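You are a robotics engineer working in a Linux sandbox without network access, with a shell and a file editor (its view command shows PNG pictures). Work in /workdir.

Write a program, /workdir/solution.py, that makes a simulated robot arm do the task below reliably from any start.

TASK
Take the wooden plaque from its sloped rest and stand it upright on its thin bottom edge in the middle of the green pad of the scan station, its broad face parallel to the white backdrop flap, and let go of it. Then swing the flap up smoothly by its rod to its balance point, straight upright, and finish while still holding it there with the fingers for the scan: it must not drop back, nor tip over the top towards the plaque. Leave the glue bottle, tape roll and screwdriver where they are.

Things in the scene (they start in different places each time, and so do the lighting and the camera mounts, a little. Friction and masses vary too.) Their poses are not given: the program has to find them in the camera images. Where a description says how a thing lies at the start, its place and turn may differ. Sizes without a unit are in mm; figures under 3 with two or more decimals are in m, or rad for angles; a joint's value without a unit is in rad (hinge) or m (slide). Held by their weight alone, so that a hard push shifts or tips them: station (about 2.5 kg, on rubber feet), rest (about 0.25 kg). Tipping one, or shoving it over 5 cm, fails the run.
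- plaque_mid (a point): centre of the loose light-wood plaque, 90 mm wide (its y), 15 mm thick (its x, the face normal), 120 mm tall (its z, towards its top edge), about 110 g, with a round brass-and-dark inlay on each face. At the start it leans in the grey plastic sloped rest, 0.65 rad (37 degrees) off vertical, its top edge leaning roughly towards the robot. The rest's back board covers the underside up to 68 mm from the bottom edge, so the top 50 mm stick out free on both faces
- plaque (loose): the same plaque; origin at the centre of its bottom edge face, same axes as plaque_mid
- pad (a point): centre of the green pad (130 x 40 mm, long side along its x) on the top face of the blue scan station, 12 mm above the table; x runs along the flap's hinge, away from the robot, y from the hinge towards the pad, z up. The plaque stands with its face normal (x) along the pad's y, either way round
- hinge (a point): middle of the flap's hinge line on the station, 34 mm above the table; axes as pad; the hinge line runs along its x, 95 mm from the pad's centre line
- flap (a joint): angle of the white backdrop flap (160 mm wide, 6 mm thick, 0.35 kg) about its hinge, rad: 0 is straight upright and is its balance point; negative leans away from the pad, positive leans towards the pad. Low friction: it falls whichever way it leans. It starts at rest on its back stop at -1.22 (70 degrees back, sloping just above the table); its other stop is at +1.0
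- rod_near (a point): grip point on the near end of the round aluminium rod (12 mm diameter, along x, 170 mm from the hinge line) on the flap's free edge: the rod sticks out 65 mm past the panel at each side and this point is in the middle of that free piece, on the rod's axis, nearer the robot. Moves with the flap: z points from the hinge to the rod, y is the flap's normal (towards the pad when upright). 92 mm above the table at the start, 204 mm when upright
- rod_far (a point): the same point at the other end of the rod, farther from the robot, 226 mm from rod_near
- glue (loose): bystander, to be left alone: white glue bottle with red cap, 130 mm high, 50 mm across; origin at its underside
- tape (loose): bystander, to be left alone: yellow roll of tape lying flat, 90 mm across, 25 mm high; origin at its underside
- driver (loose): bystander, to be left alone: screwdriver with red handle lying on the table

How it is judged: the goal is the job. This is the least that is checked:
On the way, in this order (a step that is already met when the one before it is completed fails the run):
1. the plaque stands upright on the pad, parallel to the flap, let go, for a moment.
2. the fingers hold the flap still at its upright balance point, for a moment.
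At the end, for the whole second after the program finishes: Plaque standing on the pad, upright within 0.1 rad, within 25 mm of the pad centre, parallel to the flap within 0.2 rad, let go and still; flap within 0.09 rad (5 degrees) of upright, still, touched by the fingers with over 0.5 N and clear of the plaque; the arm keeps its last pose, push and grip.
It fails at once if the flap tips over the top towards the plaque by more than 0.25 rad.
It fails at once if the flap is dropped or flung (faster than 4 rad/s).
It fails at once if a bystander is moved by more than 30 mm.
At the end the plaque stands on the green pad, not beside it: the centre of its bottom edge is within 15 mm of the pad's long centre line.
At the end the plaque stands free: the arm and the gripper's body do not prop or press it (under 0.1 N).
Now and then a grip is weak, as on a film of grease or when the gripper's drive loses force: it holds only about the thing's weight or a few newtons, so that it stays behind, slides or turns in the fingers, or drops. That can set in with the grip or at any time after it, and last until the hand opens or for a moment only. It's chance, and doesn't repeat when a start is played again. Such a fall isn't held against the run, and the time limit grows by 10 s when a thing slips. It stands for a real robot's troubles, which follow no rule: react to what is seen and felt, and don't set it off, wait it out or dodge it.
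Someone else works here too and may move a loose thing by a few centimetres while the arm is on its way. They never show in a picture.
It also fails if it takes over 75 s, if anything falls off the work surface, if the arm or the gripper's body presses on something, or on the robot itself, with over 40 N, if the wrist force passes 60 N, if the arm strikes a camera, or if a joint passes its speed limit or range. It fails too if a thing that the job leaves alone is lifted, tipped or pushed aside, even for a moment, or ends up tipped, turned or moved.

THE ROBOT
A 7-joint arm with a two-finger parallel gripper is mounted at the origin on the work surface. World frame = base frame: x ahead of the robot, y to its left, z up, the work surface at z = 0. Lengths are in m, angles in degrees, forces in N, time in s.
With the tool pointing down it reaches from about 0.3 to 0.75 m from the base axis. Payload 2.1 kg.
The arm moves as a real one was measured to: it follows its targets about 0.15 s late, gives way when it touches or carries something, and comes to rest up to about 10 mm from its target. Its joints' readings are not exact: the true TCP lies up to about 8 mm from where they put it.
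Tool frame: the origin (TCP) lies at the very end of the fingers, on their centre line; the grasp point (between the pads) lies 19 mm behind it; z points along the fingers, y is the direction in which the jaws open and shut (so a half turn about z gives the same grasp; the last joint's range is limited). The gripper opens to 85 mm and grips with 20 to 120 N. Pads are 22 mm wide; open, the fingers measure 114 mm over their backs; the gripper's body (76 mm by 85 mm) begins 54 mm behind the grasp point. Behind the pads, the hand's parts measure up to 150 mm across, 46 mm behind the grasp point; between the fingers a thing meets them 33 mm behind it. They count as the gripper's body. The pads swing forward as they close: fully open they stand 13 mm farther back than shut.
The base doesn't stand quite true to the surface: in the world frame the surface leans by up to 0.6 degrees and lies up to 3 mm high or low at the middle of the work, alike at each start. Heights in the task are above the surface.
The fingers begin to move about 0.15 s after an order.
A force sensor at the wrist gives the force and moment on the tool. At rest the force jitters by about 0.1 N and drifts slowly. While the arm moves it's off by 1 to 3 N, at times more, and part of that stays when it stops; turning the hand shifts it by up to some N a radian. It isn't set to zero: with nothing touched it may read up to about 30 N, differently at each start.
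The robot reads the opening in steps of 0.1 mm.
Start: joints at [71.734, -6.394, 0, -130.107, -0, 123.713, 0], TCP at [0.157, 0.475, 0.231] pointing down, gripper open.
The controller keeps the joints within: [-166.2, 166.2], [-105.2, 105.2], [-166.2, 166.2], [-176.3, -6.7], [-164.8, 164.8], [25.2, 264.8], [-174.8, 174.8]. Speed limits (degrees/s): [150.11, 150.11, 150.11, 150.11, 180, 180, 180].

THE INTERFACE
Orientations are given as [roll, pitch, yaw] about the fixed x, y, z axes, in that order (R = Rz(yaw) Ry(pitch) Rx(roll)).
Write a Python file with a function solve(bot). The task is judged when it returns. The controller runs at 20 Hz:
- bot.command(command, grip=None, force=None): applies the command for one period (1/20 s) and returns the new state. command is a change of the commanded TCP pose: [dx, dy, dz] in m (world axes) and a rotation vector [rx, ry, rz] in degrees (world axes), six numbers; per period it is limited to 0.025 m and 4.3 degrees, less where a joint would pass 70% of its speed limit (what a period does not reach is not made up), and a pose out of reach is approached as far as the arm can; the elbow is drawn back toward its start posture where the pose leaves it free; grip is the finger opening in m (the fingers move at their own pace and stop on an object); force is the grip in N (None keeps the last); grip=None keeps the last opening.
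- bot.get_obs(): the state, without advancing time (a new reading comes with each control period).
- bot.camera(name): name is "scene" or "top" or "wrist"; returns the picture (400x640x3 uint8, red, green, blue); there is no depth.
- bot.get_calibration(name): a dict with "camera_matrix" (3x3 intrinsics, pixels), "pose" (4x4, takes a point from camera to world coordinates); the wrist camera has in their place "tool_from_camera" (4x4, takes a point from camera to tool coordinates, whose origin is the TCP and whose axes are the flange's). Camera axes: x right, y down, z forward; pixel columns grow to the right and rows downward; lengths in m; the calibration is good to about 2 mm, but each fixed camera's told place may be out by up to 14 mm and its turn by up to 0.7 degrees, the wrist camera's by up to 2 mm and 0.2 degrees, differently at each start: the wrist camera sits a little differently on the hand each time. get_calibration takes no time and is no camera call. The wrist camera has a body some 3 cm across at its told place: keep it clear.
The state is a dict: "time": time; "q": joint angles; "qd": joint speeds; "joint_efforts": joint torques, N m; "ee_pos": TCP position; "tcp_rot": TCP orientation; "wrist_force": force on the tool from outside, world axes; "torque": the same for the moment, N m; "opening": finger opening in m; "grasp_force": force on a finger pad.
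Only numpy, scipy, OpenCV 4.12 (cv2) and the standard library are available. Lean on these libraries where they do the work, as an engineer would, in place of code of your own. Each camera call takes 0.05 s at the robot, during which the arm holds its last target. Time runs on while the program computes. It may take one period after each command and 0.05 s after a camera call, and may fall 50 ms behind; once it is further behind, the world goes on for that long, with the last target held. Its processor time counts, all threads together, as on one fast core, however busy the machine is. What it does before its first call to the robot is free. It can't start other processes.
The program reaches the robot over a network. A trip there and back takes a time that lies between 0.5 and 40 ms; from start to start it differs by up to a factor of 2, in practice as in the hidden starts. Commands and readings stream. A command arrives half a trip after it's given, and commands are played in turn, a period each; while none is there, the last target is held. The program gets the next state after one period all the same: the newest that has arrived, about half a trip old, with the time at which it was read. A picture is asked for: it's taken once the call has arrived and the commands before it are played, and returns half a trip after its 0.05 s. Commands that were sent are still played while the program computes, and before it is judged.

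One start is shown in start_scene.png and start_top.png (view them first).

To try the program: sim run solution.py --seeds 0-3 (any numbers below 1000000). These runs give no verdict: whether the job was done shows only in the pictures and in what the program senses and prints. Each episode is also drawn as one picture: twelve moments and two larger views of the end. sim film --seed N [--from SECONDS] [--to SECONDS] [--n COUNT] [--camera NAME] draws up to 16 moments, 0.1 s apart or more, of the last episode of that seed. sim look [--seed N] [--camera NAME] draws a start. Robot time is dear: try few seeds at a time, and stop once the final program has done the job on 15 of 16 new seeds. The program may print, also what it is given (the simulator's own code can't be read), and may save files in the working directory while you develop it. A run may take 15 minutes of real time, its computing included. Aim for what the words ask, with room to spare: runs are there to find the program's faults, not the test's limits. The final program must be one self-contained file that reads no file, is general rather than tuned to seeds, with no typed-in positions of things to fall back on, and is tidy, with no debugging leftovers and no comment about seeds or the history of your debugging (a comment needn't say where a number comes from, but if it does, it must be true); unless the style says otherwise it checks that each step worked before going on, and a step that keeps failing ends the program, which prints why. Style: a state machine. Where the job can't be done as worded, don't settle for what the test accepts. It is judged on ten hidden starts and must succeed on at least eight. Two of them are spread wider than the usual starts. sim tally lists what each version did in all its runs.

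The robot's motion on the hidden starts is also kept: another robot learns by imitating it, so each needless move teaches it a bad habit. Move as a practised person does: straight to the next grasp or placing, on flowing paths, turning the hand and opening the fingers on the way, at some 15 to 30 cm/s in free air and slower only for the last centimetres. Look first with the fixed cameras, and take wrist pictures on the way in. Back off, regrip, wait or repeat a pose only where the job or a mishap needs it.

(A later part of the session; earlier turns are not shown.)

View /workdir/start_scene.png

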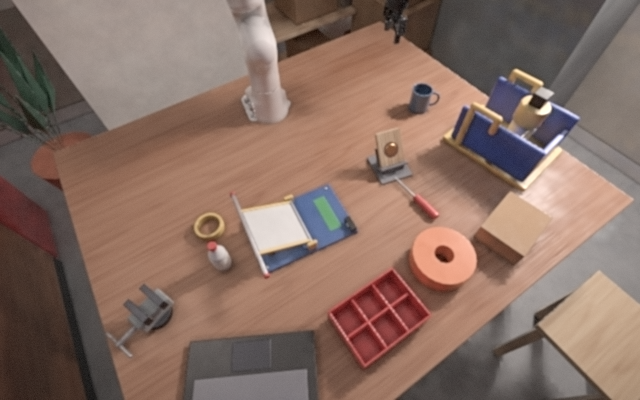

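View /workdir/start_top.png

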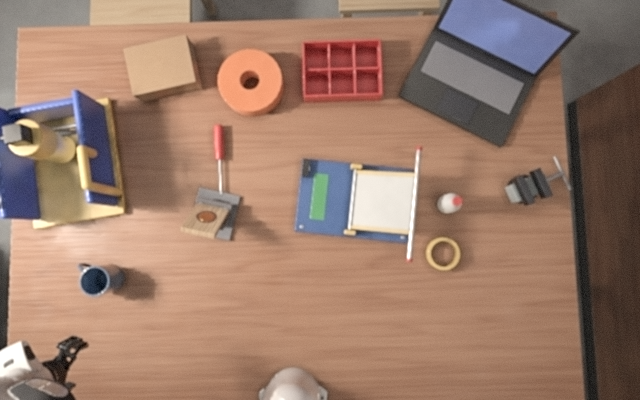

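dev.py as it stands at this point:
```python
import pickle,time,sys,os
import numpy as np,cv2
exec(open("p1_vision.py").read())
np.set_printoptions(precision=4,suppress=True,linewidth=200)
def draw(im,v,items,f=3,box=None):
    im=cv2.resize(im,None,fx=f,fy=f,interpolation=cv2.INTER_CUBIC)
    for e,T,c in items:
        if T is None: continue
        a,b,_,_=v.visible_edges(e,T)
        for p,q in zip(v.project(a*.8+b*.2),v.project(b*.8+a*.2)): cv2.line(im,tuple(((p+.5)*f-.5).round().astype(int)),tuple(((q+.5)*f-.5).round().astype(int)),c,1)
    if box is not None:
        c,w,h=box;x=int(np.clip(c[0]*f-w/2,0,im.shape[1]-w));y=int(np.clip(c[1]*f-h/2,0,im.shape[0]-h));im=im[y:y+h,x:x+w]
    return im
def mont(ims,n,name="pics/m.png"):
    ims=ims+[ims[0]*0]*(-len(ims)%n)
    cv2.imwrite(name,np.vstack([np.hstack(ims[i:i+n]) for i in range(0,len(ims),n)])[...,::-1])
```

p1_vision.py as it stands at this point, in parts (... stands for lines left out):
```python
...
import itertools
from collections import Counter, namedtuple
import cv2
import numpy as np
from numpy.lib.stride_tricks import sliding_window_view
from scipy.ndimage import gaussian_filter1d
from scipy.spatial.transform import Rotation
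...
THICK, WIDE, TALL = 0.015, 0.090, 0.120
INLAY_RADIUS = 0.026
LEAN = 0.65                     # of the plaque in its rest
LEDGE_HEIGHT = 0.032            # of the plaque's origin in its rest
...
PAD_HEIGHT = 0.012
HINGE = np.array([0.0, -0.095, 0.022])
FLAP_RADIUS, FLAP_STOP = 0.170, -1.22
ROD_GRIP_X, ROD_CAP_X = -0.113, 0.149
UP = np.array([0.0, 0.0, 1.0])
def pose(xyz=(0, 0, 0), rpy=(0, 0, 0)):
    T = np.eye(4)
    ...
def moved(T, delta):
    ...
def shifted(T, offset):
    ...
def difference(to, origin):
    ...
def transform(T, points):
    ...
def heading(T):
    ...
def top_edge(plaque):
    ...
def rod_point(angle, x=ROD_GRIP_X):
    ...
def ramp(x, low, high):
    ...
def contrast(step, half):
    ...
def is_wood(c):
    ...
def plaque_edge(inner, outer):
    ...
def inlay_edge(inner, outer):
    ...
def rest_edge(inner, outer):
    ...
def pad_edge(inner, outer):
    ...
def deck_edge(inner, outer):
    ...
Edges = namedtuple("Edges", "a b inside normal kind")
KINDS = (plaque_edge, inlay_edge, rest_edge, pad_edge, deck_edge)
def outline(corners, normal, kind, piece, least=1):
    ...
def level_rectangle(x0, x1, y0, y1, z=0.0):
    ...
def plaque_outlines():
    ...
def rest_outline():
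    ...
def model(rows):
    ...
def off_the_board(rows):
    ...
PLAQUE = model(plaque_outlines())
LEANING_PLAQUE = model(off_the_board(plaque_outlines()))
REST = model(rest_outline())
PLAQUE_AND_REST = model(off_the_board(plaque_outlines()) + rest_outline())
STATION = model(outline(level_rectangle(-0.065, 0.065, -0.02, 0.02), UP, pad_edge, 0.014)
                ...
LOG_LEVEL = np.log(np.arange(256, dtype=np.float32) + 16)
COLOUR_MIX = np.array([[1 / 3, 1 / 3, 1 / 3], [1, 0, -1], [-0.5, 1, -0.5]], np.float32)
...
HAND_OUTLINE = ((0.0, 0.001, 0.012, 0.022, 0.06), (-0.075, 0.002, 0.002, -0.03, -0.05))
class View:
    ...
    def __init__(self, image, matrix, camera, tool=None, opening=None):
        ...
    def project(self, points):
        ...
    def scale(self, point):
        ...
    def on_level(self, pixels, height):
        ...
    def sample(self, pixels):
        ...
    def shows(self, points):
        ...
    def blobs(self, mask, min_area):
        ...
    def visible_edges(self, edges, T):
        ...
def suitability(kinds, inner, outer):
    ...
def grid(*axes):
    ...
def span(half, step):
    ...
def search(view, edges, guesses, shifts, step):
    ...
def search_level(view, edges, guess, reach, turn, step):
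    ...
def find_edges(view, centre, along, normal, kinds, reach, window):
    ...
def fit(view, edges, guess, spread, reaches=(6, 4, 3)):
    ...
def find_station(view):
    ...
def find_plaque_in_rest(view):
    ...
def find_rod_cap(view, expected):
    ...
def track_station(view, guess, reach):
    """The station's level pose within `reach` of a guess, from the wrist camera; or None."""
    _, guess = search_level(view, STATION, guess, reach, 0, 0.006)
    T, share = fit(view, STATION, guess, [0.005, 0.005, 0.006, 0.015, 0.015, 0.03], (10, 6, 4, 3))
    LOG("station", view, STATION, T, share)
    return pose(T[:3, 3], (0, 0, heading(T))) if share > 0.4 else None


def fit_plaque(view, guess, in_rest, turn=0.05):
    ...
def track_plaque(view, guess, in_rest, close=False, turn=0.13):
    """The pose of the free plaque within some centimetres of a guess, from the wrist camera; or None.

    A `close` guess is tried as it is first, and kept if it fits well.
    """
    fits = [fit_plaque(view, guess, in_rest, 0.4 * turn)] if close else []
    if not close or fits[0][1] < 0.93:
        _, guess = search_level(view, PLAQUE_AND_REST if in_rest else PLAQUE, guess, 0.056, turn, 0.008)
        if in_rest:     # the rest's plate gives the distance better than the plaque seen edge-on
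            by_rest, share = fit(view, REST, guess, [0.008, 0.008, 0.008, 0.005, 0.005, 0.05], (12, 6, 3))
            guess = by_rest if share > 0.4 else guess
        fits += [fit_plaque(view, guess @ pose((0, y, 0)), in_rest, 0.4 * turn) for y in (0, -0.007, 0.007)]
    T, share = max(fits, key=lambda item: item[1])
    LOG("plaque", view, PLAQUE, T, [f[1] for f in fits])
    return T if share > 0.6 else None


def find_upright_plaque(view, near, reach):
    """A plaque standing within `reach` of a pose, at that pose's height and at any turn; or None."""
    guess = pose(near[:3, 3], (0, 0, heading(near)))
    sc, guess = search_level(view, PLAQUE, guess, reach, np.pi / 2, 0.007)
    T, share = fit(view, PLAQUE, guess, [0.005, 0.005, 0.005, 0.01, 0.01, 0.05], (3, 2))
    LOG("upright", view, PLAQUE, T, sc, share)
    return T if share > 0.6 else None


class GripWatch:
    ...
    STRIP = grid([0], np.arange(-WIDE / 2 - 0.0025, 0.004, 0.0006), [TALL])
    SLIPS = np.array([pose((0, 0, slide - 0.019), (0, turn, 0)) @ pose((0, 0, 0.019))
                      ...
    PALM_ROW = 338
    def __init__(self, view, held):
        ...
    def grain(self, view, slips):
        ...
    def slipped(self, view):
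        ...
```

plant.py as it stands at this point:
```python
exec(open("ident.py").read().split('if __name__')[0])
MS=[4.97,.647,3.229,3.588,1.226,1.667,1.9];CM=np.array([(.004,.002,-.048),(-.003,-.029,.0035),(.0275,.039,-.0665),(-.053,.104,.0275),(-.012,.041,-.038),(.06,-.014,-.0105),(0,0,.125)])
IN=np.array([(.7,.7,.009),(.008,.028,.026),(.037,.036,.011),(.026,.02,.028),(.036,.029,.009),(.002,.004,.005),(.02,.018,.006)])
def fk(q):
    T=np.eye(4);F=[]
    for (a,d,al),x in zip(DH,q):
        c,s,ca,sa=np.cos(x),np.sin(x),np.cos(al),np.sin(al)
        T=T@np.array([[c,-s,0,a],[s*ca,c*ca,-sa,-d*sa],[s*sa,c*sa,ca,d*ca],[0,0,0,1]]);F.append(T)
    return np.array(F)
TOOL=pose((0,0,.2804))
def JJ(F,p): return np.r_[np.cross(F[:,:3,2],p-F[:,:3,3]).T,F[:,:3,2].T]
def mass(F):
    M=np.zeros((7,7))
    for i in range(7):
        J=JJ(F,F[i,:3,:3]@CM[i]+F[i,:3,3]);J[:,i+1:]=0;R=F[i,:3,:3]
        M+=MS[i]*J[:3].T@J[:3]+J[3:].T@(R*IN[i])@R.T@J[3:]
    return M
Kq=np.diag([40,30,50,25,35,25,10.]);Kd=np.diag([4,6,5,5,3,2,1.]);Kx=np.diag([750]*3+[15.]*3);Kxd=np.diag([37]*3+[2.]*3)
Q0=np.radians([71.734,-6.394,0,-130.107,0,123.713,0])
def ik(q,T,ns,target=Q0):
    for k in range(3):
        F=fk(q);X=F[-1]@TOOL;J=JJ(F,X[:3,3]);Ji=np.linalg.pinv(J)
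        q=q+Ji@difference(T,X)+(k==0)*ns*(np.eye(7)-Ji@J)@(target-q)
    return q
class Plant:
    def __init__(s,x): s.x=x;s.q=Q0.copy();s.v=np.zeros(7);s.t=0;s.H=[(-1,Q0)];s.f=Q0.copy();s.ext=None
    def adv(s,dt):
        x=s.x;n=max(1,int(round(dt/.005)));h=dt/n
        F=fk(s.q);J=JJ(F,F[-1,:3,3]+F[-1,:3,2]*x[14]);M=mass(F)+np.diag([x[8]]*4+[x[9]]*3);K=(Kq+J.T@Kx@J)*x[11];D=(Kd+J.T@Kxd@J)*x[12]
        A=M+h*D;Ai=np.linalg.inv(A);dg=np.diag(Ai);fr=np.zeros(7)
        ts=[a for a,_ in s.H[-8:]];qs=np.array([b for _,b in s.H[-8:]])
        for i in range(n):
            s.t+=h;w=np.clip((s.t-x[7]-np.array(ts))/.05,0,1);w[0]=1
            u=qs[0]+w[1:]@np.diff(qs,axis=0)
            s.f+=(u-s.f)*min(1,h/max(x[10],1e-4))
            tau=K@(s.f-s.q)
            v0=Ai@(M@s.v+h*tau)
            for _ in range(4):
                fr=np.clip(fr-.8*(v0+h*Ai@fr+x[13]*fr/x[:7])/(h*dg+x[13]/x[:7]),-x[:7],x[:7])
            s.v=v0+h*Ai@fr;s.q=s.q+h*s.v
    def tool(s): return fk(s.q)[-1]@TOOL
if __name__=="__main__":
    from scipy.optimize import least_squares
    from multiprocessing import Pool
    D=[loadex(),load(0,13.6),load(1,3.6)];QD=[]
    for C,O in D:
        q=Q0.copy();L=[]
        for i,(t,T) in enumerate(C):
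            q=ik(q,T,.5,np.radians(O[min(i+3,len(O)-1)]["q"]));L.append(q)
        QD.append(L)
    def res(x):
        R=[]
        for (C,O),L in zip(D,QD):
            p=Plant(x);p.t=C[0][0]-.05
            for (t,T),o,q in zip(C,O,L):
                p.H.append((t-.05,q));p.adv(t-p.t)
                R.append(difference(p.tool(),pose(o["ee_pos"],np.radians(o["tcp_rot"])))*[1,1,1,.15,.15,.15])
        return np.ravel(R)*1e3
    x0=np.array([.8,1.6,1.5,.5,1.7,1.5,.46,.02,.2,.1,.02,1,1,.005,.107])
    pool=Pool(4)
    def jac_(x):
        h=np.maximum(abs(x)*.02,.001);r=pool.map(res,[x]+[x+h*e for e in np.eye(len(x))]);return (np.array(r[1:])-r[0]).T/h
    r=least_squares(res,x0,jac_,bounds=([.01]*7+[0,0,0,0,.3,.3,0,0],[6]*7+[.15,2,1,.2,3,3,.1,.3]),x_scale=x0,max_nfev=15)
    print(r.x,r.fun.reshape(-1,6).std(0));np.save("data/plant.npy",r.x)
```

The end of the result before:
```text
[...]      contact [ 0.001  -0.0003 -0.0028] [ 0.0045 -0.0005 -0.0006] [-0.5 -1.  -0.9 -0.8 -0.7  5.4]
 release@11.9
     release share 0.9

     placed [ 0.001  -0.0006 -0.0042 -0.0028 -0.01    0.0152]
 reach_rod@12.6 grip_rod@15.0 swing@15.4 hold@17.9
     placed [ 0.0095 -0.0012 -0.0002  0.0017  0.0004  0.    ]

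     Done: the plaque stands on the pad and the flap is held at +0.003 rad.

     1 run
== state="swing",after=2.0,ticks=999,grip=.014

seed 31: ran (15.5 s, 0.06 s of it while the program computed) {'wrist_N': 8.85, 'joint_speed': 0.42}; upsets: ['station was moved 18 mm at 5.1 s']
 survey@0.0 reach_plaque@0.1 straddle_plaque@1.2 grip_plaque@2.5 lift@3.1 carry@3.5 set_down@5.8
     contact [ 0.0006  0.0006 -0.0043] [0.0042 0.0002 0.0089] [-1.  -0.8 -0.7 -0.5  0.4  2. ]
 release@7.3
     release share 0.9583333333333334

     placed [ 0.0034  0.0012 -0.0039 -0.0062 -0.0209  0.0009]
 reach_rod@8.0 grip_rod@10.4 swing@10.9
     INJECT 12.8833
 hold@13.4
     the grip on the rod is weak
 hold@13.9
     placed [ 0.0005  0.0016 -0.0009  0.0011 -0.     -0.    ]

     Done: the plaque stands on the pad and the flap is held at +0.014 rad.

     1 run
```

```bash
cd /workdir; python3 - <<'E'
import re
s="".join(open(f).read() for f in("p1_vision.py","p2_arm.py","p3_job.py"))
s="\n".join(l for l in s.split("\n") if not re.match(r'\s*(LOG\(|print\("(contact|placed|release share))',l))
s=s.replace("sc, guess = search_level","_, guess = search_level")
s=s.replace("arm.go(self.plaque @ PLAQUE_GRASP, 0.9) + LAG, until=lambda: np.linalg.norm(arm.load() - load) > 4)","arm.go(seated, duration) + LAG, until=lambda: np.linalg.norm(arm.load() - load) > 4)")
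s=s.replace("            load = arm.load()\n","            seated, load = self.plaque @ PLAQUE_GRASP, arm.load()\n            duration = PERIOD + 5 * np.sqrt(np.linalg.norm(difference(seated, arm.goal)[:3]))\n")
open("solution.py","w").write(s)
E
cat solution.py; awk 'length>110{print FILENAME": "FNR": "length}' solution.py
cat > wide.py <<'E'
exec(open('plant.py').read().split('\nif __name__')[0])
np.set_printoptions(precision=0,suppress=True)
G=pose((0,0,.081),(np.pi,0,np.pi/2));lo=np.array([-166,-105,-166,-176,-164,25,-174]);hi=np.array([166,105,166,-7,164,264,174])
rng=np.random.default_rng(0);out=[]
for k in range(150):
    P=pose((rng.uniform(.38,.65),rng.uniform(.14,.42),.035),(0,-.65,rng.uniform(-.55,.55)));S=pose((rng.uniform(.42,.68),rng.uniform(-.18,.12),.012),(0,0,rng.uniform(-.5,.5)))
    rod=lambda a,h:S@pose(rod_point(a)+UP*(h-.024),(np.pi,0,0))
    q=Q0.copy();T=fk(q)[-1]@TOOL;m=999;sp=0
    for X in [P@G@pose((0,0,-.094)),P@G,P@G@pose((0,0,-.075)),S@pose((0,0,.08),(0,0,-np.pi/2))@G,S@pose(rpy=(0,0,-np.pi/2))@G,rod(-1.22,.09),rod(-1.22,0),rod(0,0)]:
        d=difference(X,T);n=int(max(stroke_time(d),.8)*20)
        for i in range(1,n+1):
            q2=ik(q,moved(T,d*minimum_jerk(i/n)),.03);sp=max(sp,(np.degrees(abs(q2-q))*20/([150]*4+[180]*3)).max());q=q2;g=np.degrees(q);m=min(m,(g-lo).min(),(hi-g).min())
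        T=X
    out.append((m,sp*100,P[0,3]*1e3,P[1,3]*1e3,heading(P)*100))
out=np.array(out);print(out[out[:,0].argsort()[:4]]);print(out[(-out[:,1]).argsort()[:4]])
E
python3 wide.py
```

```text
"""Stand the plaque on the scan station's pad, then raise the backdrop flap and hold it upright.

The job is a state machine (class Job).  Things are found by fitting their known edges to
the pictures: first in the fixed cameras, then in the wrist camera on the way in.  The hand
follows a sum of overlapping minimum-jerk strokes, so that corrections blend into the motion.
Poses are 4x4 matrices; lengths are in metres and angles in radians.
"""
import itertools
from collections import Counter, namedtuple

import cv2
import numpy as np
from numpy.lib.stride_tricks import sliding_window_view
from scipy.ndimage import gaussian_filter1d
from scipy.spatial.transform import Rotation

cv2.setNumThreads(1)

# Plaque frame: origin in the middle of the bottom edge, x the face normal, z towards the top.
THICK, WIDE, TALL = 0.015, 0.090, 0.120
INLAY_RADIUS = 0.026
LEAN = 0.65                     # of the plaque in its rest
LEDGE_HEIGHT = 0.032            # of the plaque's origin in its rest
# Station frame: origin in the middle of the pad, x along the hinge, y from hinge to pad.
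PAD_HEIGHT = 0.012
HINGE = np.array([0.0, -0.095, 0.022])
FLAP_RADIUS, FLAP_STOP = 0.170, -1.22
ROD_GRIP_X, ROD_CAP_X = -0.113, 0.149
UP = np.array([0.0, 0.0, 1.0])


# ---------------------------------------------------------------- geometry

def pose(xyz=(0, 0, 0), rpy=(0, 0, 0)):
    T = np.eye(4)
    T[:3, :3] = Rotation.from_euler("xyz", rpy).as_matrix()
    T[:3, 3] = xyz
    return T


def moved(T, delta):
    """T shifted by delta[:3] and turned about its own origin by delta[3:], in outer axes."""
    out = T.copy()
    out[:3, 3] += delta[:3]
    out[:3, :3] = cv2.Rodrigues(np.array(delta[3:], float))[0] @ T[:3, :3]
    return out


def shifted(T, offset):
    return moved(T, np.r_[offset, 0, 0, 0])


def difference(to, origin):
    """The delta for which moved(origin, delta) is `to`."""
    turn = Rotation.from_matrix(to[:3, :3] @ origin[:3, :3].T)
    return np.r_[to[:3, 3] - origin[:3, 3], turn.as_rotvec()]


def transform(T, points):
    return np.asarray(points) @ T[:3, :3].T + T[:3, 3]


def heading(T):
    """Turn of a frame about the vertical, taken from its (roughly level) y axis."""
    return np.arctan2(-T[0, 1], T[1, 1])


def top_edge(plaque):
    return transform(plaque, TALL * UP)


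def rod_point(angle, x=ROD_GRIP_X):
    """A point of the rod's axis, in the station frame, at a flap angle."""
    return HINGE + [x, FLAP_RADIUS * np.sin(angle), FLAP_RADIUS * np.cos(angle)]


# ---------------------------------------------------------------- edge models
# A colour is (log brightness, log red/blue, log green/magenta).  An edge's kind says
# how well the colours on its inner and outer side suit it.

def ramp(x, low, high):
    return np.clip((x - low) / (high - low), 0, 1)


def contrast(step, half):
    step = np.maximum(step, 0)
    return step / (step + half)


def is_wood(c):
    return ramp(c[..., 1], 0.10, 0.22) * ramp(c[..., 0], 3.9, 4.2)


def plaque_edge(inner, outer):
    d = inner - outer
    step = np.sqrt(0.5 * d[..., 0] ** 2 + 2 * d[..., 1] ** 2 + 30 * d[..., 2] ** 2)
    return is_wood(inner) * contrast(step, 0.15)


def inlay_edge(inner, outer):
    return is_wood(outer) * contrast(outer[..., 0] - inner[..., 0], 0.15)


def rest_edge(inner, outer):
    return contrast(outer[..., 1] - inner[..., 1], 0.15) * ramp(np.abs(inner[..., 1]), 0.3, 0.15)


def pad_edge(inner, outer):
    return contrast(inner[..., 2] - outer[..., 2], 0.15) * ramp(outer[..., 1], 0.05, -0.05)


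def deck_edge(inner, outer):
    return contrast(outer[..., 1] - inner[..., 1], 0.3) * ramp(inner[..., 1], 0.05, -0.05) * is_wood(outer)


# Short pieces of the outlines of flat faces: ends, a point of the face, its normal, kind.
Edges = namedtuple("Edges", "a b inside normal kind")
KINDS = (plaque_edge, inlay_edge, rest_edge, pad_edge, deck_edge)


def outline(corners, normal, kind, piece, least=1):
    corners = np.array(corners, float)
    rows = []
    for a, b in zip(corners, np.roll(corners, -1, axis=0)):
        cuts = np.linspace(a, b, max(least, int(np.ceil(np.linalg.norm(b - a) / piece))) + 1)
        rows += [(p, q, corners.mean(0), normal, KINDS.index(kind)) for p, q in zip(cuts, cuts[1:])]
    return rows


def level_rectangle(x0, x1, y0, y1, z=0.0):
    return [(x0, y0, z), (x1, y0, z), (x1, y1, z), (x0, y1, z)]


def plaque_outlines():
    half, middle = np.array([THICK, WIDE, TALL]) / 2, UP * TALL / 2
    rows = []
    for axis, side in itertools.product(range(3), (-1, 1)):
        normal, u, v = np.roll(np.eye(3), -axis, axis=0)
        corners = [middle + half * (side * normal + i * u + j * v)
                   for i, j in ((-1, -1), (1, -1), (1, 1), (-1, 1))]
        rows += outline(corners, side * normal, plaque_edge, 0.015 if axis else 0.025, least=3)
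    for side in (-1, 1):
        ring = [(side * THICK / 2, INLAY_RADIUS * np.cos(a), TALL / 2 + INLAY_RADIUS * np.sin(a))
                for a in np.linspace(0, 2 * np.pi, 16, endpoint=False)]
        rows += outline(ring, (side, 0, 0), inlay_edge, 0.02)
    return rows


def rest_outline():
    """The rest's base plate, in the frame of the plaque that leans in it."""
    upright = pose(rpy=(0, LEAN, 0))
    plate = transform(upright, level_rectangle(-0.077, 0.0545, -0.0615, 0.0615, -0.030))
    return outline(plate, upright[:3, 2], rest_edge, 0.016)


def model(rows):
    return Edges(*map(np.array, zip(*rows)))


def off_the_board(rows):
    """Without the pieces of the plaque's underside that the rest's back board hides."""
    return [row for row in rows if row[3][0] >= 0 or min(row[0][2], row[1][2]) > 0.068]


PLAQUE = model(plaque_outlines())
LEANING_PLAQUE = model(off_the_board(plaque_outlines()))
REST = model(rest_outline())
PLAQUE_AND_REST = model(off_the_board(plaque_outlines()) + rest_outline())
STATION = model(outline(level_rectangle(-0.065, 0.065, -0.02, 0.02), UP, pad_edge, 0.014)
                + outline(level_rectangle(-0.105, 0.105, -0.26, 0.06, -0.003), UP, deck_edge, 0.025))


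# ---------------------------------------------------------------- pictures

LOG_LEVEL = np.log(np.arange(256, dtype=np.float32) + 16)
COLOUR_MIX = np.array([[1 / 3, 1 / 3, 1 / 3], [1, 0, -1], [-0.5, 1, -0.5]], np.float32)

# How far forward (tool z) the hand reaches, by distance outward from a pad's face.
HAND_OUTLINE = ((0.0, 0.001, 0.012, 0.022, 0.06), (-0.075, 0.002, 0.002, -0.03, -0.05))


class View:
    """A picture with its camera's pose; `tool` and `opening` are given for the wrist camera."""

    def __init__(self, image, matrix, camera, tool=None, opening=None):
        self.colour = cv2.transform(cv2.LUT(image, LOG_LEVEL), COLOUR_MIX)
        self.matrix, self.camera, self.tool, self.opening = matrix, camera, tool, opening
        self.projection = matrix @ np.linalg.inv(camera)[:3]

    def project(self, points):
        h = points @ self.projection[:, :3].T + self.projection[:, 3]
        return h[..., :2] / np.maximum(h[..., 2:], 1e-3)

    def scale(self, point):
        """Pixels per metre at a point."""
        return self.matrix[0, 0] / np.linalg.norm(point - self.camera[:3, 3])

    def on_level(self, pixels, height):
        """Where the rays through pixels meet a level plane."""
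        rays = np.insert(pixels, 2, 1, axis=-1) @ (self.camera[:3, :3] @ np.linalg.inv(self.matrix)).T
        return self.camera[:3, 3] + rays * (height - self.camera[2, 3]) / rays[..., 2:]

    def sample(self, pixels):
        grid = pixels.reshape(len(pixels), -1, 2).astype(np.float32)
        colours = cv2.remap(self.colour, grid, None, cv2.INTER_LINEAR, borderMode=cv2.BORDER_REPLICATE)
        return colours.reshape(*pixels.shape[:-1], 3)

    def shows(self, points):
        """Which points are inside the picture and not behind the hand."""
        pixels = self.project(points)
        shown = ((pixels > 4) & (pixels < np.array(self.colour.shape[1::-1]) - 4)).all(-1)
        if self.tool is not None:
            to_tool = np.linalg.inv(self.tool)
            eye, ends = transform(to_tool, self.camera[:3, 3]), transform(to_tool, points)
            for x in (-0.012, 0.012):
                along = (x - eye[0]) / np.maximum(ends[:, 0] - eye[0], 1e-6)
                _, y, z = (eye + along[:, None] * (ends - eye)).T
                front = np.interp(np.abs(y) - self.opening / 2, *HAND_OUTLINE)
                shown &= (along > 1) | (z > front)
        return shown

    def blobs(self, mask, min_area):
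        count, labels, stats, _ = cv2.connectedComponentsWithStats(mask.astype(np.uint8))
        for i in np.flatnonzero(stats[1:count, 4] >= min_area) + 1:
            x, y, w, h = stats[i, :4]
            yield np.argwhere(labels[y:y + h, x:x + w] == i)[:, ::-1] + np.array([x, y], float)

    def visible_edges(self, edges, T):
        """Ends (world), outward picture normals and kinds of the edge pieces that can be seen."""
        a, b, inside = (transform(T, p) for p in edges[:3])
        middle = (a + b) / 2
        sight = self.camera[:3, 3] - middle
        facing = np.einsum("ij,ij->i", edges.normal @ T[:3, :3].T, sight) / np.linalg.norm(sight, axis=1)
        along = self.project(b) - self.project(a)
        length = np.linalg.norm(along, axis=1)
        normal = along[:, ::-1] * [1, -1] / np.maximum(length, 1e-6)[:, None]
        depth = np.einsum("ij,ij->i", normal, self.project(middle) - self.project(inside))
        keep = (facing > 0.1) & (length > 1) & (np.abs(depth) > 1.2) & self.shows(middle)
        return a[keep], b[keep], (normal * np.sign(depth)[:, None])[keep], edges.kind[keep]


def suitability(kinds, inner, outer):
    out = np.zeros(inner.shape[:-1], np.float32)
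    for kind in np.unique(kinds):
        out[kinds == kind] = KINDS[kind](inner[kinds == kind], outer[kinds == kind])
    return out


def grid(*axes):
    return np.array(list(itertools.product(*axes)), float)


def span(half, step):
    count = round(half / step)
    return np.arange(-count, count + 1) * step


def search(view, edges, guesses, shifts, step):
    """The best (score, pose) among the guessed poses, each tried at shifts `step` apart."""
    best = (0.0, guesses[0])
    for T in guesses:
        a, b, normal, kinds = view.visible_edges(edges, T)
        if len(a) < 8:
            continue
        gap = max(1.5, 0.6 * step * view.scale(a.mean(0)))
        pixels = view.project((a + b)[:, None] / 2 + shifts)
        inner, outer = (view.sample(pixels + side * gap * normal[:, None]) for side in (-1, 1))
        scores = suitability(kinds, inner, outer).mean(0)
        if scores.max() > best[0]:
            best = (scores.max(), shifted(T, shifts[scores.argmax()]))
    return best


def search_level(view, edges, guess, reach, turn, step):
    """Coarse-to-fine search over level shifts and turns about the vertical."""
    for turn_step in (0.13, 0.065):
        guesses = [moved(guess, [0, 0, 0, 0, 0, a]) for a in span(turn, turn_step)]
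        score, guess = search(view, edges, guesses, grid(span(reach, step), span(reach, step), [0]), step)
        reach, turn, step = 1.5 * step, min(turn, turn_step), step / 2
    return score, guess


def find_edges(view, centre, along, normal, kinds, reach, window):
    """For each edge piece: pixels to the most suitable edge along its normal, and its strength.

    The colour on either side is averaged over `window` half-pixels, which fades thin wood grain.
    """
    across = np.arange(-2 * reach - window - 1, 2 * reach + window + 2) / 2
    pixels = (centre[:, None, None] + across[:, None, None] * normal[:, None, None]
              + np.linspace(-0.35, 0.35, 5)[:, None] * along[:, None, None])
    profile = view.sample(pixels).mean(2)
    side = sliding_window_view(profile, window, axis=1).mean(-1)
    response = suitability(kinds, side[:, :-window - 3], side[:, window + 3:])
    offsets = across[window + 1:-window - 1]
    peak = offsets[(response * np.exp(-0.5 * (offsets / reach) ** 2)).argmax(1)]
    strength = (response * (np.abs(offsets - peak[:, None]) <= 1)).max(1)
    rgb = np.exp(profile @ np.linalg.inv(COLOUR_MIX).T)
    gradient = ((rgb[:, 2:] - rgb[:, :-2]) ** 2).sum(2) + 1e-6
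    for _ in range(2):
        mass = gradient * np.exp(-0.5 * ((across[1:-1] - peak[:, None]) / 1.3) ** 2)
        peak = mass @ across[1:-1] / mass.sum(1)
    return peak, strength


def fit(view, edges, guess, spread, reaches=(6, 4, 3)):
    """Pull a pose onto the picture's edges; returns it and the share of edge pieces that agree.

    `spread` is how far the guess may be out in each of the six freedoms, along and about
    the world's axes; `reaches` is how many pixels to each side an edge is looked for, pass by pass.
    """
    basis = np.diag(spread)
    window = int(np.clip(0.006 * view.scale(guess[:3, 3]), 3, 9))
    x, agreeing = np.zeros(6), 0.0
    for reach in reaches:
        T = moved(guess, basis @ x)
        a, b, normal, kinds = view.visible_edges(edges, T)
        if len(a) < 8:
            return guess, 0.0
        middle = (a + b) / 2
        centre = view.project(middle)
        along = view.project(b) - view.project(a)
        found, strength = find_edges(view, centre, along, normal, kinds, reach, window)
        nudges = 1e-3 * (basis[:, None, :3] + np.cross(basis[:, None, 3:], middle - T[:3, 3]))
        slope = ((view.project(middle + nudges) - centre) * normal).sum(2).T / 1e-3
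        step = np.zeros(6)
        for scale in (reach, reach / 2, 1.0, 0.7):
            weight = 4 * ramp(strength, 0.15, 0.5) / (1 + ((found - slope @ step) / scale) ** 2) ** 2
            step = np.linalg.solve(slope.T @ (weight[:, None] * slope) + np.eye(6),
                                   slope.T @ (weight * found) - x)
        x += step
        agreeing = np.mean((strength > 0.25) & (np.abs(found - slope @ step) < 1.2))
    return moved(guess, basis @ x), agreeing


def find_station(view):
    """The station's pose from a fixed camera, starting from green patches; None if not seen."""
    best, best_share = None, 0.3
    for pixels in view.blobs(view.colour[..., 2] > 0.14, 80):
        centre, size, angle = cv2.minAreaRect(view.on_level(pixels, PAD_HEIGHT)[:, :2].astype(np.float32))
        if not (0.10 < max(size) < 0.16 and 0.025 < min(size) < 0.06):
            continue
        yaw = (np.radians(angle + 90 * (size[0] < size[1])) + np.pi / 2) % np.pi - np.pi / 2
        T, share = fit(view, STATION, pose((*centre, PAD_HEIGHT), (0, 0, yaw)),
                       [0.01, 0.01, 0.001, 0, 0, 0.1])
        if share > best_share:
            best, best_share = T, share
    return best


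def find_plaque_in_rest(view):
    """The leaning plaque's pose from a fixed camera, starting from grey patches; None if not seen."""
    smooth = cv2.blur(view.colour, (3, 3))
    grey = ((np.abs(smooth[..., 1]) < 0.17) & (np.abs(smooth[..., 2]) < 0.08)).astype(np.uint8)
    best = (0.3, None)
    for pixels in view.blobs(cv2.morphologyEx(grey, cv2.MORPH_OPEN, np.ones((4, 4))), 100):
        centre, size, _ = cv2.minAreaRect(view.on_level(pixels, 0.01)[:, :2].astype(np.float32))
< truncated lines 357-702 >
...    for time_left in (0.85, 0.0):
            arm.run(arm.remaining() - time_left)
            if self.sight_plaque():
                if not self.in_rest and self.plaque_placed():
                    return self.reach_rod
                arm.steer(self.plaque @ PLAQUE_GRASP @ STANDOFF)
                arm.run(arm.remaining() - 0.55)
                return self.straddle_plaque
        return self.retry("the wrist camera does not show the plaque", self.find_plaque)

    def straddle_plaque(self):
        arm = self.arm
        arm.go(self.plaque @ PLAQUE_GRASP, 1.3)
        for pause in (0.25, 0.2):
            arm.run(pause)
            before = self.plaque
            seen = self.sight_plaque(close=True)
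            shift = top_edge(np.linalg.inv(before) @ self.plaque) - TALL * UP
            if not seen or (np.abs(shift) > [0.010, 0.020, 0.020]).any():
                arm.halt()
                return self.retry("the plaque is not where it was", self.reach_plaque)
            arm.steer(self.plaque @ PLAQUE_GRASP)
        arm.settle()
        return self.grip_plaque

    def grip_plaque(self):
        arm = self.arm
        if abs(self.close_fingers(PLAQUE_FORCE) - THICK) > 0.003:
            self.open_fingers(PLAQUE_OPENING)
            return self.retry("the fingers did not close on the plaque alone", self.reach_plaque)
        # The pads square the plaque up; only its errors in their plane remain.
        nominal = np.linalg.inv(PLAQUE_GRASP)
        error = difference(np.linalg.inv(arm.tool) @ self.plaque, nominal)
        self.watch = GripWatch(arm.view(), moved(nominal, error * [1, 0, 1, 0, 1, 0]))
        return self.lift

    def lift(self):
        """Draw the plaque out along its own length, so that it stays seated if the grip fails."""
        arm = self.arm
        arm.trimmed = 1
        arm.go(shifted(arm.goal, self.plaque[:3, :3] @ ([0.008, 0, 0.075] if self.in_rest else [0, 0, 0.055])), 0.85)
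        arm.run(0.3, until=self.grip_weak)
        if self.grip_weak() or self.watch.slipped(arm.view()):
            arm.halt()
            return self.retry("the plaque slips as it is lifted", self.regrip)
        return self.carry

    def carry(self):
        arm, watch = self.arm, self.watch
        arm.trimmed = 1
        drop = max((arm.goal @ watch.held)[2, 3] - self.station[2, 3] - HOVER, 0.0)
        crossing = arm.go(self.over_pad(HOVER + drop), pivot=watch.held)
        arm.go(self.over_pad(HOVER), 0.75 + 6 * drop, delay=max(crossing - 0.75, arm.remaining() - 0.75, 0.0))
        early = [arm.remaining() - 0.4] if arm.remaining() > 1.8 else []
        for time_left in early + [1.1, 0.7]:
            while arm.remaining() > time_left:
                arm.tick()
                if not self.plaque_gripped():
                    return self.plaque_dropped
                if self.grip_weak():
                    self.tighten()
            view = arm.view()
            if watch.slipped(view):
                self.tighten()
            if time_left not in early:
                self.sight_station(view)
            correction = arm.steer(self.over_pad(HOVER), watch.held)
        if correction > 0.012:
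            arm.run(0.35)
        return self.set_down

    def set_down(self):
        """Sink until the pad is felt, with a last look at it just before."""
        arm, watch = self.arm, self.watch
        arm.descend(HOVER + 0.03, 0.02)
        forces, checked = [], False
        while arm.remaining() > 0:
            arm.tick()
            if not self.plaque_gripped():
                return self.plaque_dropped
            self.plaque = arm.tool @ watch.held
            gap = self.plaque[2, 3] - self.station[2, 3]
            forces.append(arm.load()[2])
            if forces[-1] - np.median(forces[-10:]) > (2.5 if gap < 0.008 else 6.0):
                arm.stop_descent()
                return self.release
            if gap < -0.009:
                print("         the pad is not felt: the plaque gives way in the fingers")
                arm.stop_descent()
                return self.release
            if gap < 0.015 and not checked:
                view, before, checked = arm.view(), self.station, True
                watch.slipped(view)
                if not self.sight_station(view) or np.linalg.norm(difference(self.station, before)[:2]) > 0.007:
                    arm.halt()
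                    return self.retry("the pad is not where it was", self.carry)
                arm.trimmed = LEVEL_ONLY
        raise GiveUp("the plaque does not come to stand on the pad")

    def release(self):
        """Let go, rise clear, and check on the way up that the plaque stands where it should."""
        arm = self.arm
        self.watch, self.in_rest = None, False
        self.plaque = pose([*self.plaque[:2, 3], self.station[2, 3]], (0, 0, heading(self.plaque)))
        self.open_fingers(ROD_OPENING)
        arm.trimmed = 1
        arm.go(shifted(arm.goal, (top_edge(self.plaque)[2] + 0.03 - arm.goal[2, 3]) * UP), 0.7)
        arm.run(0.35)
        view = arm.view()
        self.sight_station(view)
        self.plaque, share = fit_plaque(view, self.plaque, False)
        if share < 0.45:
            return self.retry("the plaque is not seen standing", self.find_plaque)
        if not self.plaque_placed():
            return self.retry("the plaque stands off the pad's middle", self.reach_plaque)
        return self.reach_rod

    # ---- the flap

    def reach_rod(self):
        arm = self.arm
        arm.trimmed = 1
        above = max(arm.goal[2, 3] - self.rod_grasp()[2, 3], 0.06)
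        crossing = arm.go(shifted(self.rod_grasp(), above * UP))
        arm.go(self.rod_grasp(), 1.2, delay=max(crossing - 0.6, 0.4))
        for time_left, allowed in ((0.95, 0.06), (0.6, 0.012)):
            arm.run(arm.remaining() - time_left)
            before = self.rod_grasp()
            if not self.sight_rod() or np.linalg.norm(difference(self.rod_grasp(), before)[:3]) > allowed:
                arm.halt()
                return self.retry("the rod is not where it was", self.reach_rod)
            arm.steer(self.rod_grasp())
        arm.settle()
        return self.grip_rod

    def grip_rod(self):
        self.close_fingers(ROD_FORCE)
        if not self.rod_gripped():
            self.open_fingers(ROD_OPENING)
            return self.retry("the fingers did not close on the rod", self.reach_rod)
        if self.grip_weak():
            self.open_fingers(ROD_OPENING)
            return self.retry("the grip on the rod is weak", self.grip_rod)
        return self.swing

    def swing(self):
        arm = self.arm
        self.turn_flap(FLAP_STOP, ROD_DRAG)
        while arm.remaining() > 0:
            arm.tick()
            if not self.rod_gripped():
                arm.halt()
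                self.open_fingers(ROD_OPENING)
                return self.retry("the rod has left the fingers", self.reach_rod)
        arm.run(0.25)
        return self.hold

    def hold(self):
        arm = self.arm
        view = arm.view()
        if not self.rod_gripped():
            self.open_fingers(ROD_OPENING)
            return self.retry("the rod has left the fingers", self.reach_rod)
        self.sight_station(view)
        rod = transform(np.linalg.inv(self.station) @ arm.tool, -ROD_DEPTH * UP) - HINGE
        angle = np.arcsin(np.clip(rod[1] / FLAP_RADIUS, -1, 1))
        if abs(angle) > 0.04:
            self.turn_flap(angle, 0.0)
            arm.run(arm.remaining() + 0.25)
            return self.retry("the flap is not quite upright", self.hold)
        if self.grip_weak():
            self.open_fingers(0.019)    # the rod stays caged between the fingers
            self.close_fingers(ROD_FORCE)
            return self.retry("the grip on the rod is weak", self.hold)
        # Only the plaque's near end shows from here: enough for its place, not for its turn.
        self.plaque = track_plaque(view, self.station @ ON_PAD, False, turn=0)
        if self.plaque is None:
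            if find_upright_plaque(arm.view("top"), self.station @ ON_PAD, 0.04) is None:
                raise GiveUp("the flap is upright, but the plaque is no longer seen standing")
        elif not self.plaque_placed():
            return self.retry("the plaque stands off the pad's middle", self.lower_flap)
        print(f"Done: the plaque stands on the pad and the flap is held at {angle:+.3f} rad.")
        return None

    # ---- mishaps

    def regrip(self):
        """Take the plaque back until it is felt to be seated, let go, and grip it afresh."""
        arm, self.watch = self.arm, None
        arm.run(0.15)
        if self.plaque_gripped():
            seated, load = self.plaque @ PLAQUE_GRASP, arm.load()
            duration = PERIOD + 5 * np.sqrt(np.linalg.norm(difference(seated, arm.goal)[:3]))
            arm.run(arm.go(seated, duration) + LAG, until=lambda: np.linalg.norm(arm.load() - load) > 4)
            arm.halt(arm.tool)
        self.open_fingers(PLAQUE_OPENING)
        if not self.sight_plaque(close=True):
            return self.find_plaque
        arm.trimmed = 1
        arm.go(self.plaque @ PLAQUE_GRASP)
        arm.settle()
        return self.grip_plaque

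    def plaque_dropped(self):
        self.arm.halt()
        self.plaque = self.arm.tool @ self.watch.held
        return self.retry("the plaque has left the fingers", self.find_plaque)

    def find_plaque(self):
        """Look for a plaque that has got away, leaning in its rest or standing somewhere."""
        arm = self.arm
        self.watch = None
        self.open_fingers(PLAQUE_OPENING)
        arm.trimmed = 1
        arm.go(arm.goal @ pose((0, 0, -ramp(0.19 - arm.goal[2, 3], 0, 0.08) * 0.08)))
        arm.run(arm.remaining() + 0.2)
        near = pose([*self.plaque[:2, 3], self.station[2, 3] - PAD_HEIGHT / 2], (0, 0, heading(self.station @ ON_PAD)))
        for name in ("scene", "top"):
            view = arm.view(name)
            leaning = find_plaque_in_rest(view)
            found = find_upright_plaque(view, near, 0.1) if leaning is None else leaning
            if found is not None:
                self.plaque, self.in_rest = found, leaning is not None
                return self.reach_plaque
        raise GiveUp("the plaque is neither in its rest nor standing; lying flat it is too wide for the fingers")

    def lower_flap(self):
        arm = self.arm
        self.turn_flap(0.0, FLAP_STOP)
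        arm.run(arm.remaining() + 0.2)
        self.open_fingers(ROD_OPENING)
        arm.go(shifted(arm.goal, 0.1 * UP))
        arm.run(arm.remaining() - 0.2)
        return self.reach_plaque

    def back_off(self):
        arm = self.arm
        arm.guarded = False
        if self.interrupted in (self.swing, self.hold, self.lower_flap):
            arm.run(0.2)
            raise GiveUp("the flap is jammed")
        arm.run(arm.go(shifted(arm.goal, 0.02 * arm.load() / np.linalg.norm(arm.load()))) + LAG)
        arm.guarded = True
        if self.interrupted in (self.reach_rod, self.grip_rod):
            self.open_fingers(ROD_OPENING)
            return self.reach_rod
        return self.find_plaque if self.watch is None else self.carry

    # ---- looking

    def sight_plaque(self, close=False):
        plaque = track_plaque(self.arm.view(), self.plaque, self.in_rest, close)
        if plaque is not None:
            self.plaque = plaque
        return plaque is not None

    def sight_station(self, view):
        station = track_station(view, self.station, 0.054)
        if station is not None:
            self.station = station
        return station is not None

    def sight_rod(self):
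        """Place the station by the rod's near cap; only its turn is taken from its own edges."""
        view = self.arm.view()
        expected = transform(self.station, rod_point(FLAP_STOP, -ROD_CAP_X))
        cap = find_rod_cap(view, expected)
        if cap is None:
            return False
        seen = track_station(view, shifted(self.station, cap - expected), 0.006)
        turned = pose(rpy=(0, 0, heading(self.station if seen is None else seen)))
        self.station = pose(cap) @ turned @ pose(-rod_point(FLAP_STOP, -ROD_CAP_X))
        return True

    def plaque_placed(self):
        error = difference(np.linalg.inv(self.station) @ self.plaque, ON_PAD)
        return (np.abs(error) < [0.018, 0.011, 0.015, 0.09, 0.09, 0.15]).all()

    # ---- handling

    def over_pad(self, height):
        """The tool pose that holds the plaque upright, `height` above the middle of the pad."""
        return self.station @ pose(height * UP) @ ON_PAD @ np.linalg.inv(self.watch.held)

    def rod_grasp(self):
        return self.station @ pose(rod_point(FLAP_STOP) - ROD_DEPTH * UP, (np.pi, 0, 0))

    def plaque_gripped(self):
        return self.arm.state["opening"] > THICK / 2

    def rod_gripped(self):
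        return 0.007 < self.arm.state["opening"] < 0.035

    def grip_weak(self):
        return self.arm.state["grasp_force"] < WEAK_FORCE or self.arm.state["opening"] < 0.007

    def tighten(self):
        if self.arm.force < FULL_FORCE:
            print("         the plaque is slipping: gripping harder")
            self.arm.grip(0.0, FULL_FORCE)

    def turn_flap(self, start, end):
        """Lead the rod along its arc; the hand stays upright and the rod turns between the pads."""
        axes = self.station[:3, :3]

        def arc(T, share):
            return shifted(T, axes @ (rod_point(start + share * (end - start)) - rod_point(start)))

        self.arm.follow(arc, 0.5 + 1.4 * abs(end - start))

    def close_fingers(self, force):
        """Close until the fingers stop; returns their opening."""
        arm = self.arm
        arm.grip(0.0, force)
        arm.run(0.2)
        for _ in range(30):
            before = arm.state["opening"]
            arm.tick()
            if before < 0.03 and before - arm.state["opening"] < 0.0005:
                break
        arm.trimmed = 0
        return arm.state["opening"]

    def open_fingers(self, opening):
        """Open, and wait only until the fingers are clear of what they held."""
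        arm = self.arm
        arm.grip(opening)
        for _ in range(30):
            arm.tick()
            if arm.state["opening"] > min(0.026, opening - 0.001):
                return
        raise GiveUp("the fingers do not open")


def solve(bot):
    try:
        Job(bot).run()
    except GiveUp as reason:
        print(f"Stopped: {reason}.")
solution.py: 370: 112
solution.py: 443: 120
solution.py: 585: 111
solution.py: 594: 112
solution.py: 742: 117
solution.py: 795: 112
solution.py: 918: 119
solution.py: 926: 113
[[-113.  228.  616.  272.   45.]
 [ -19.  167.  400.  160.   41.]
 [ -13.  196.  420.  164.   26.]
 [ -12.  244.  523.  203.   31.]]
[[ -1. 919. 584. 262.  53.]
 [ -1. 674. 574. 276.  55.]
 [  7. 495. 587. 231.  39.]
 [ 16. 433. 611. 149.  25.]]
```

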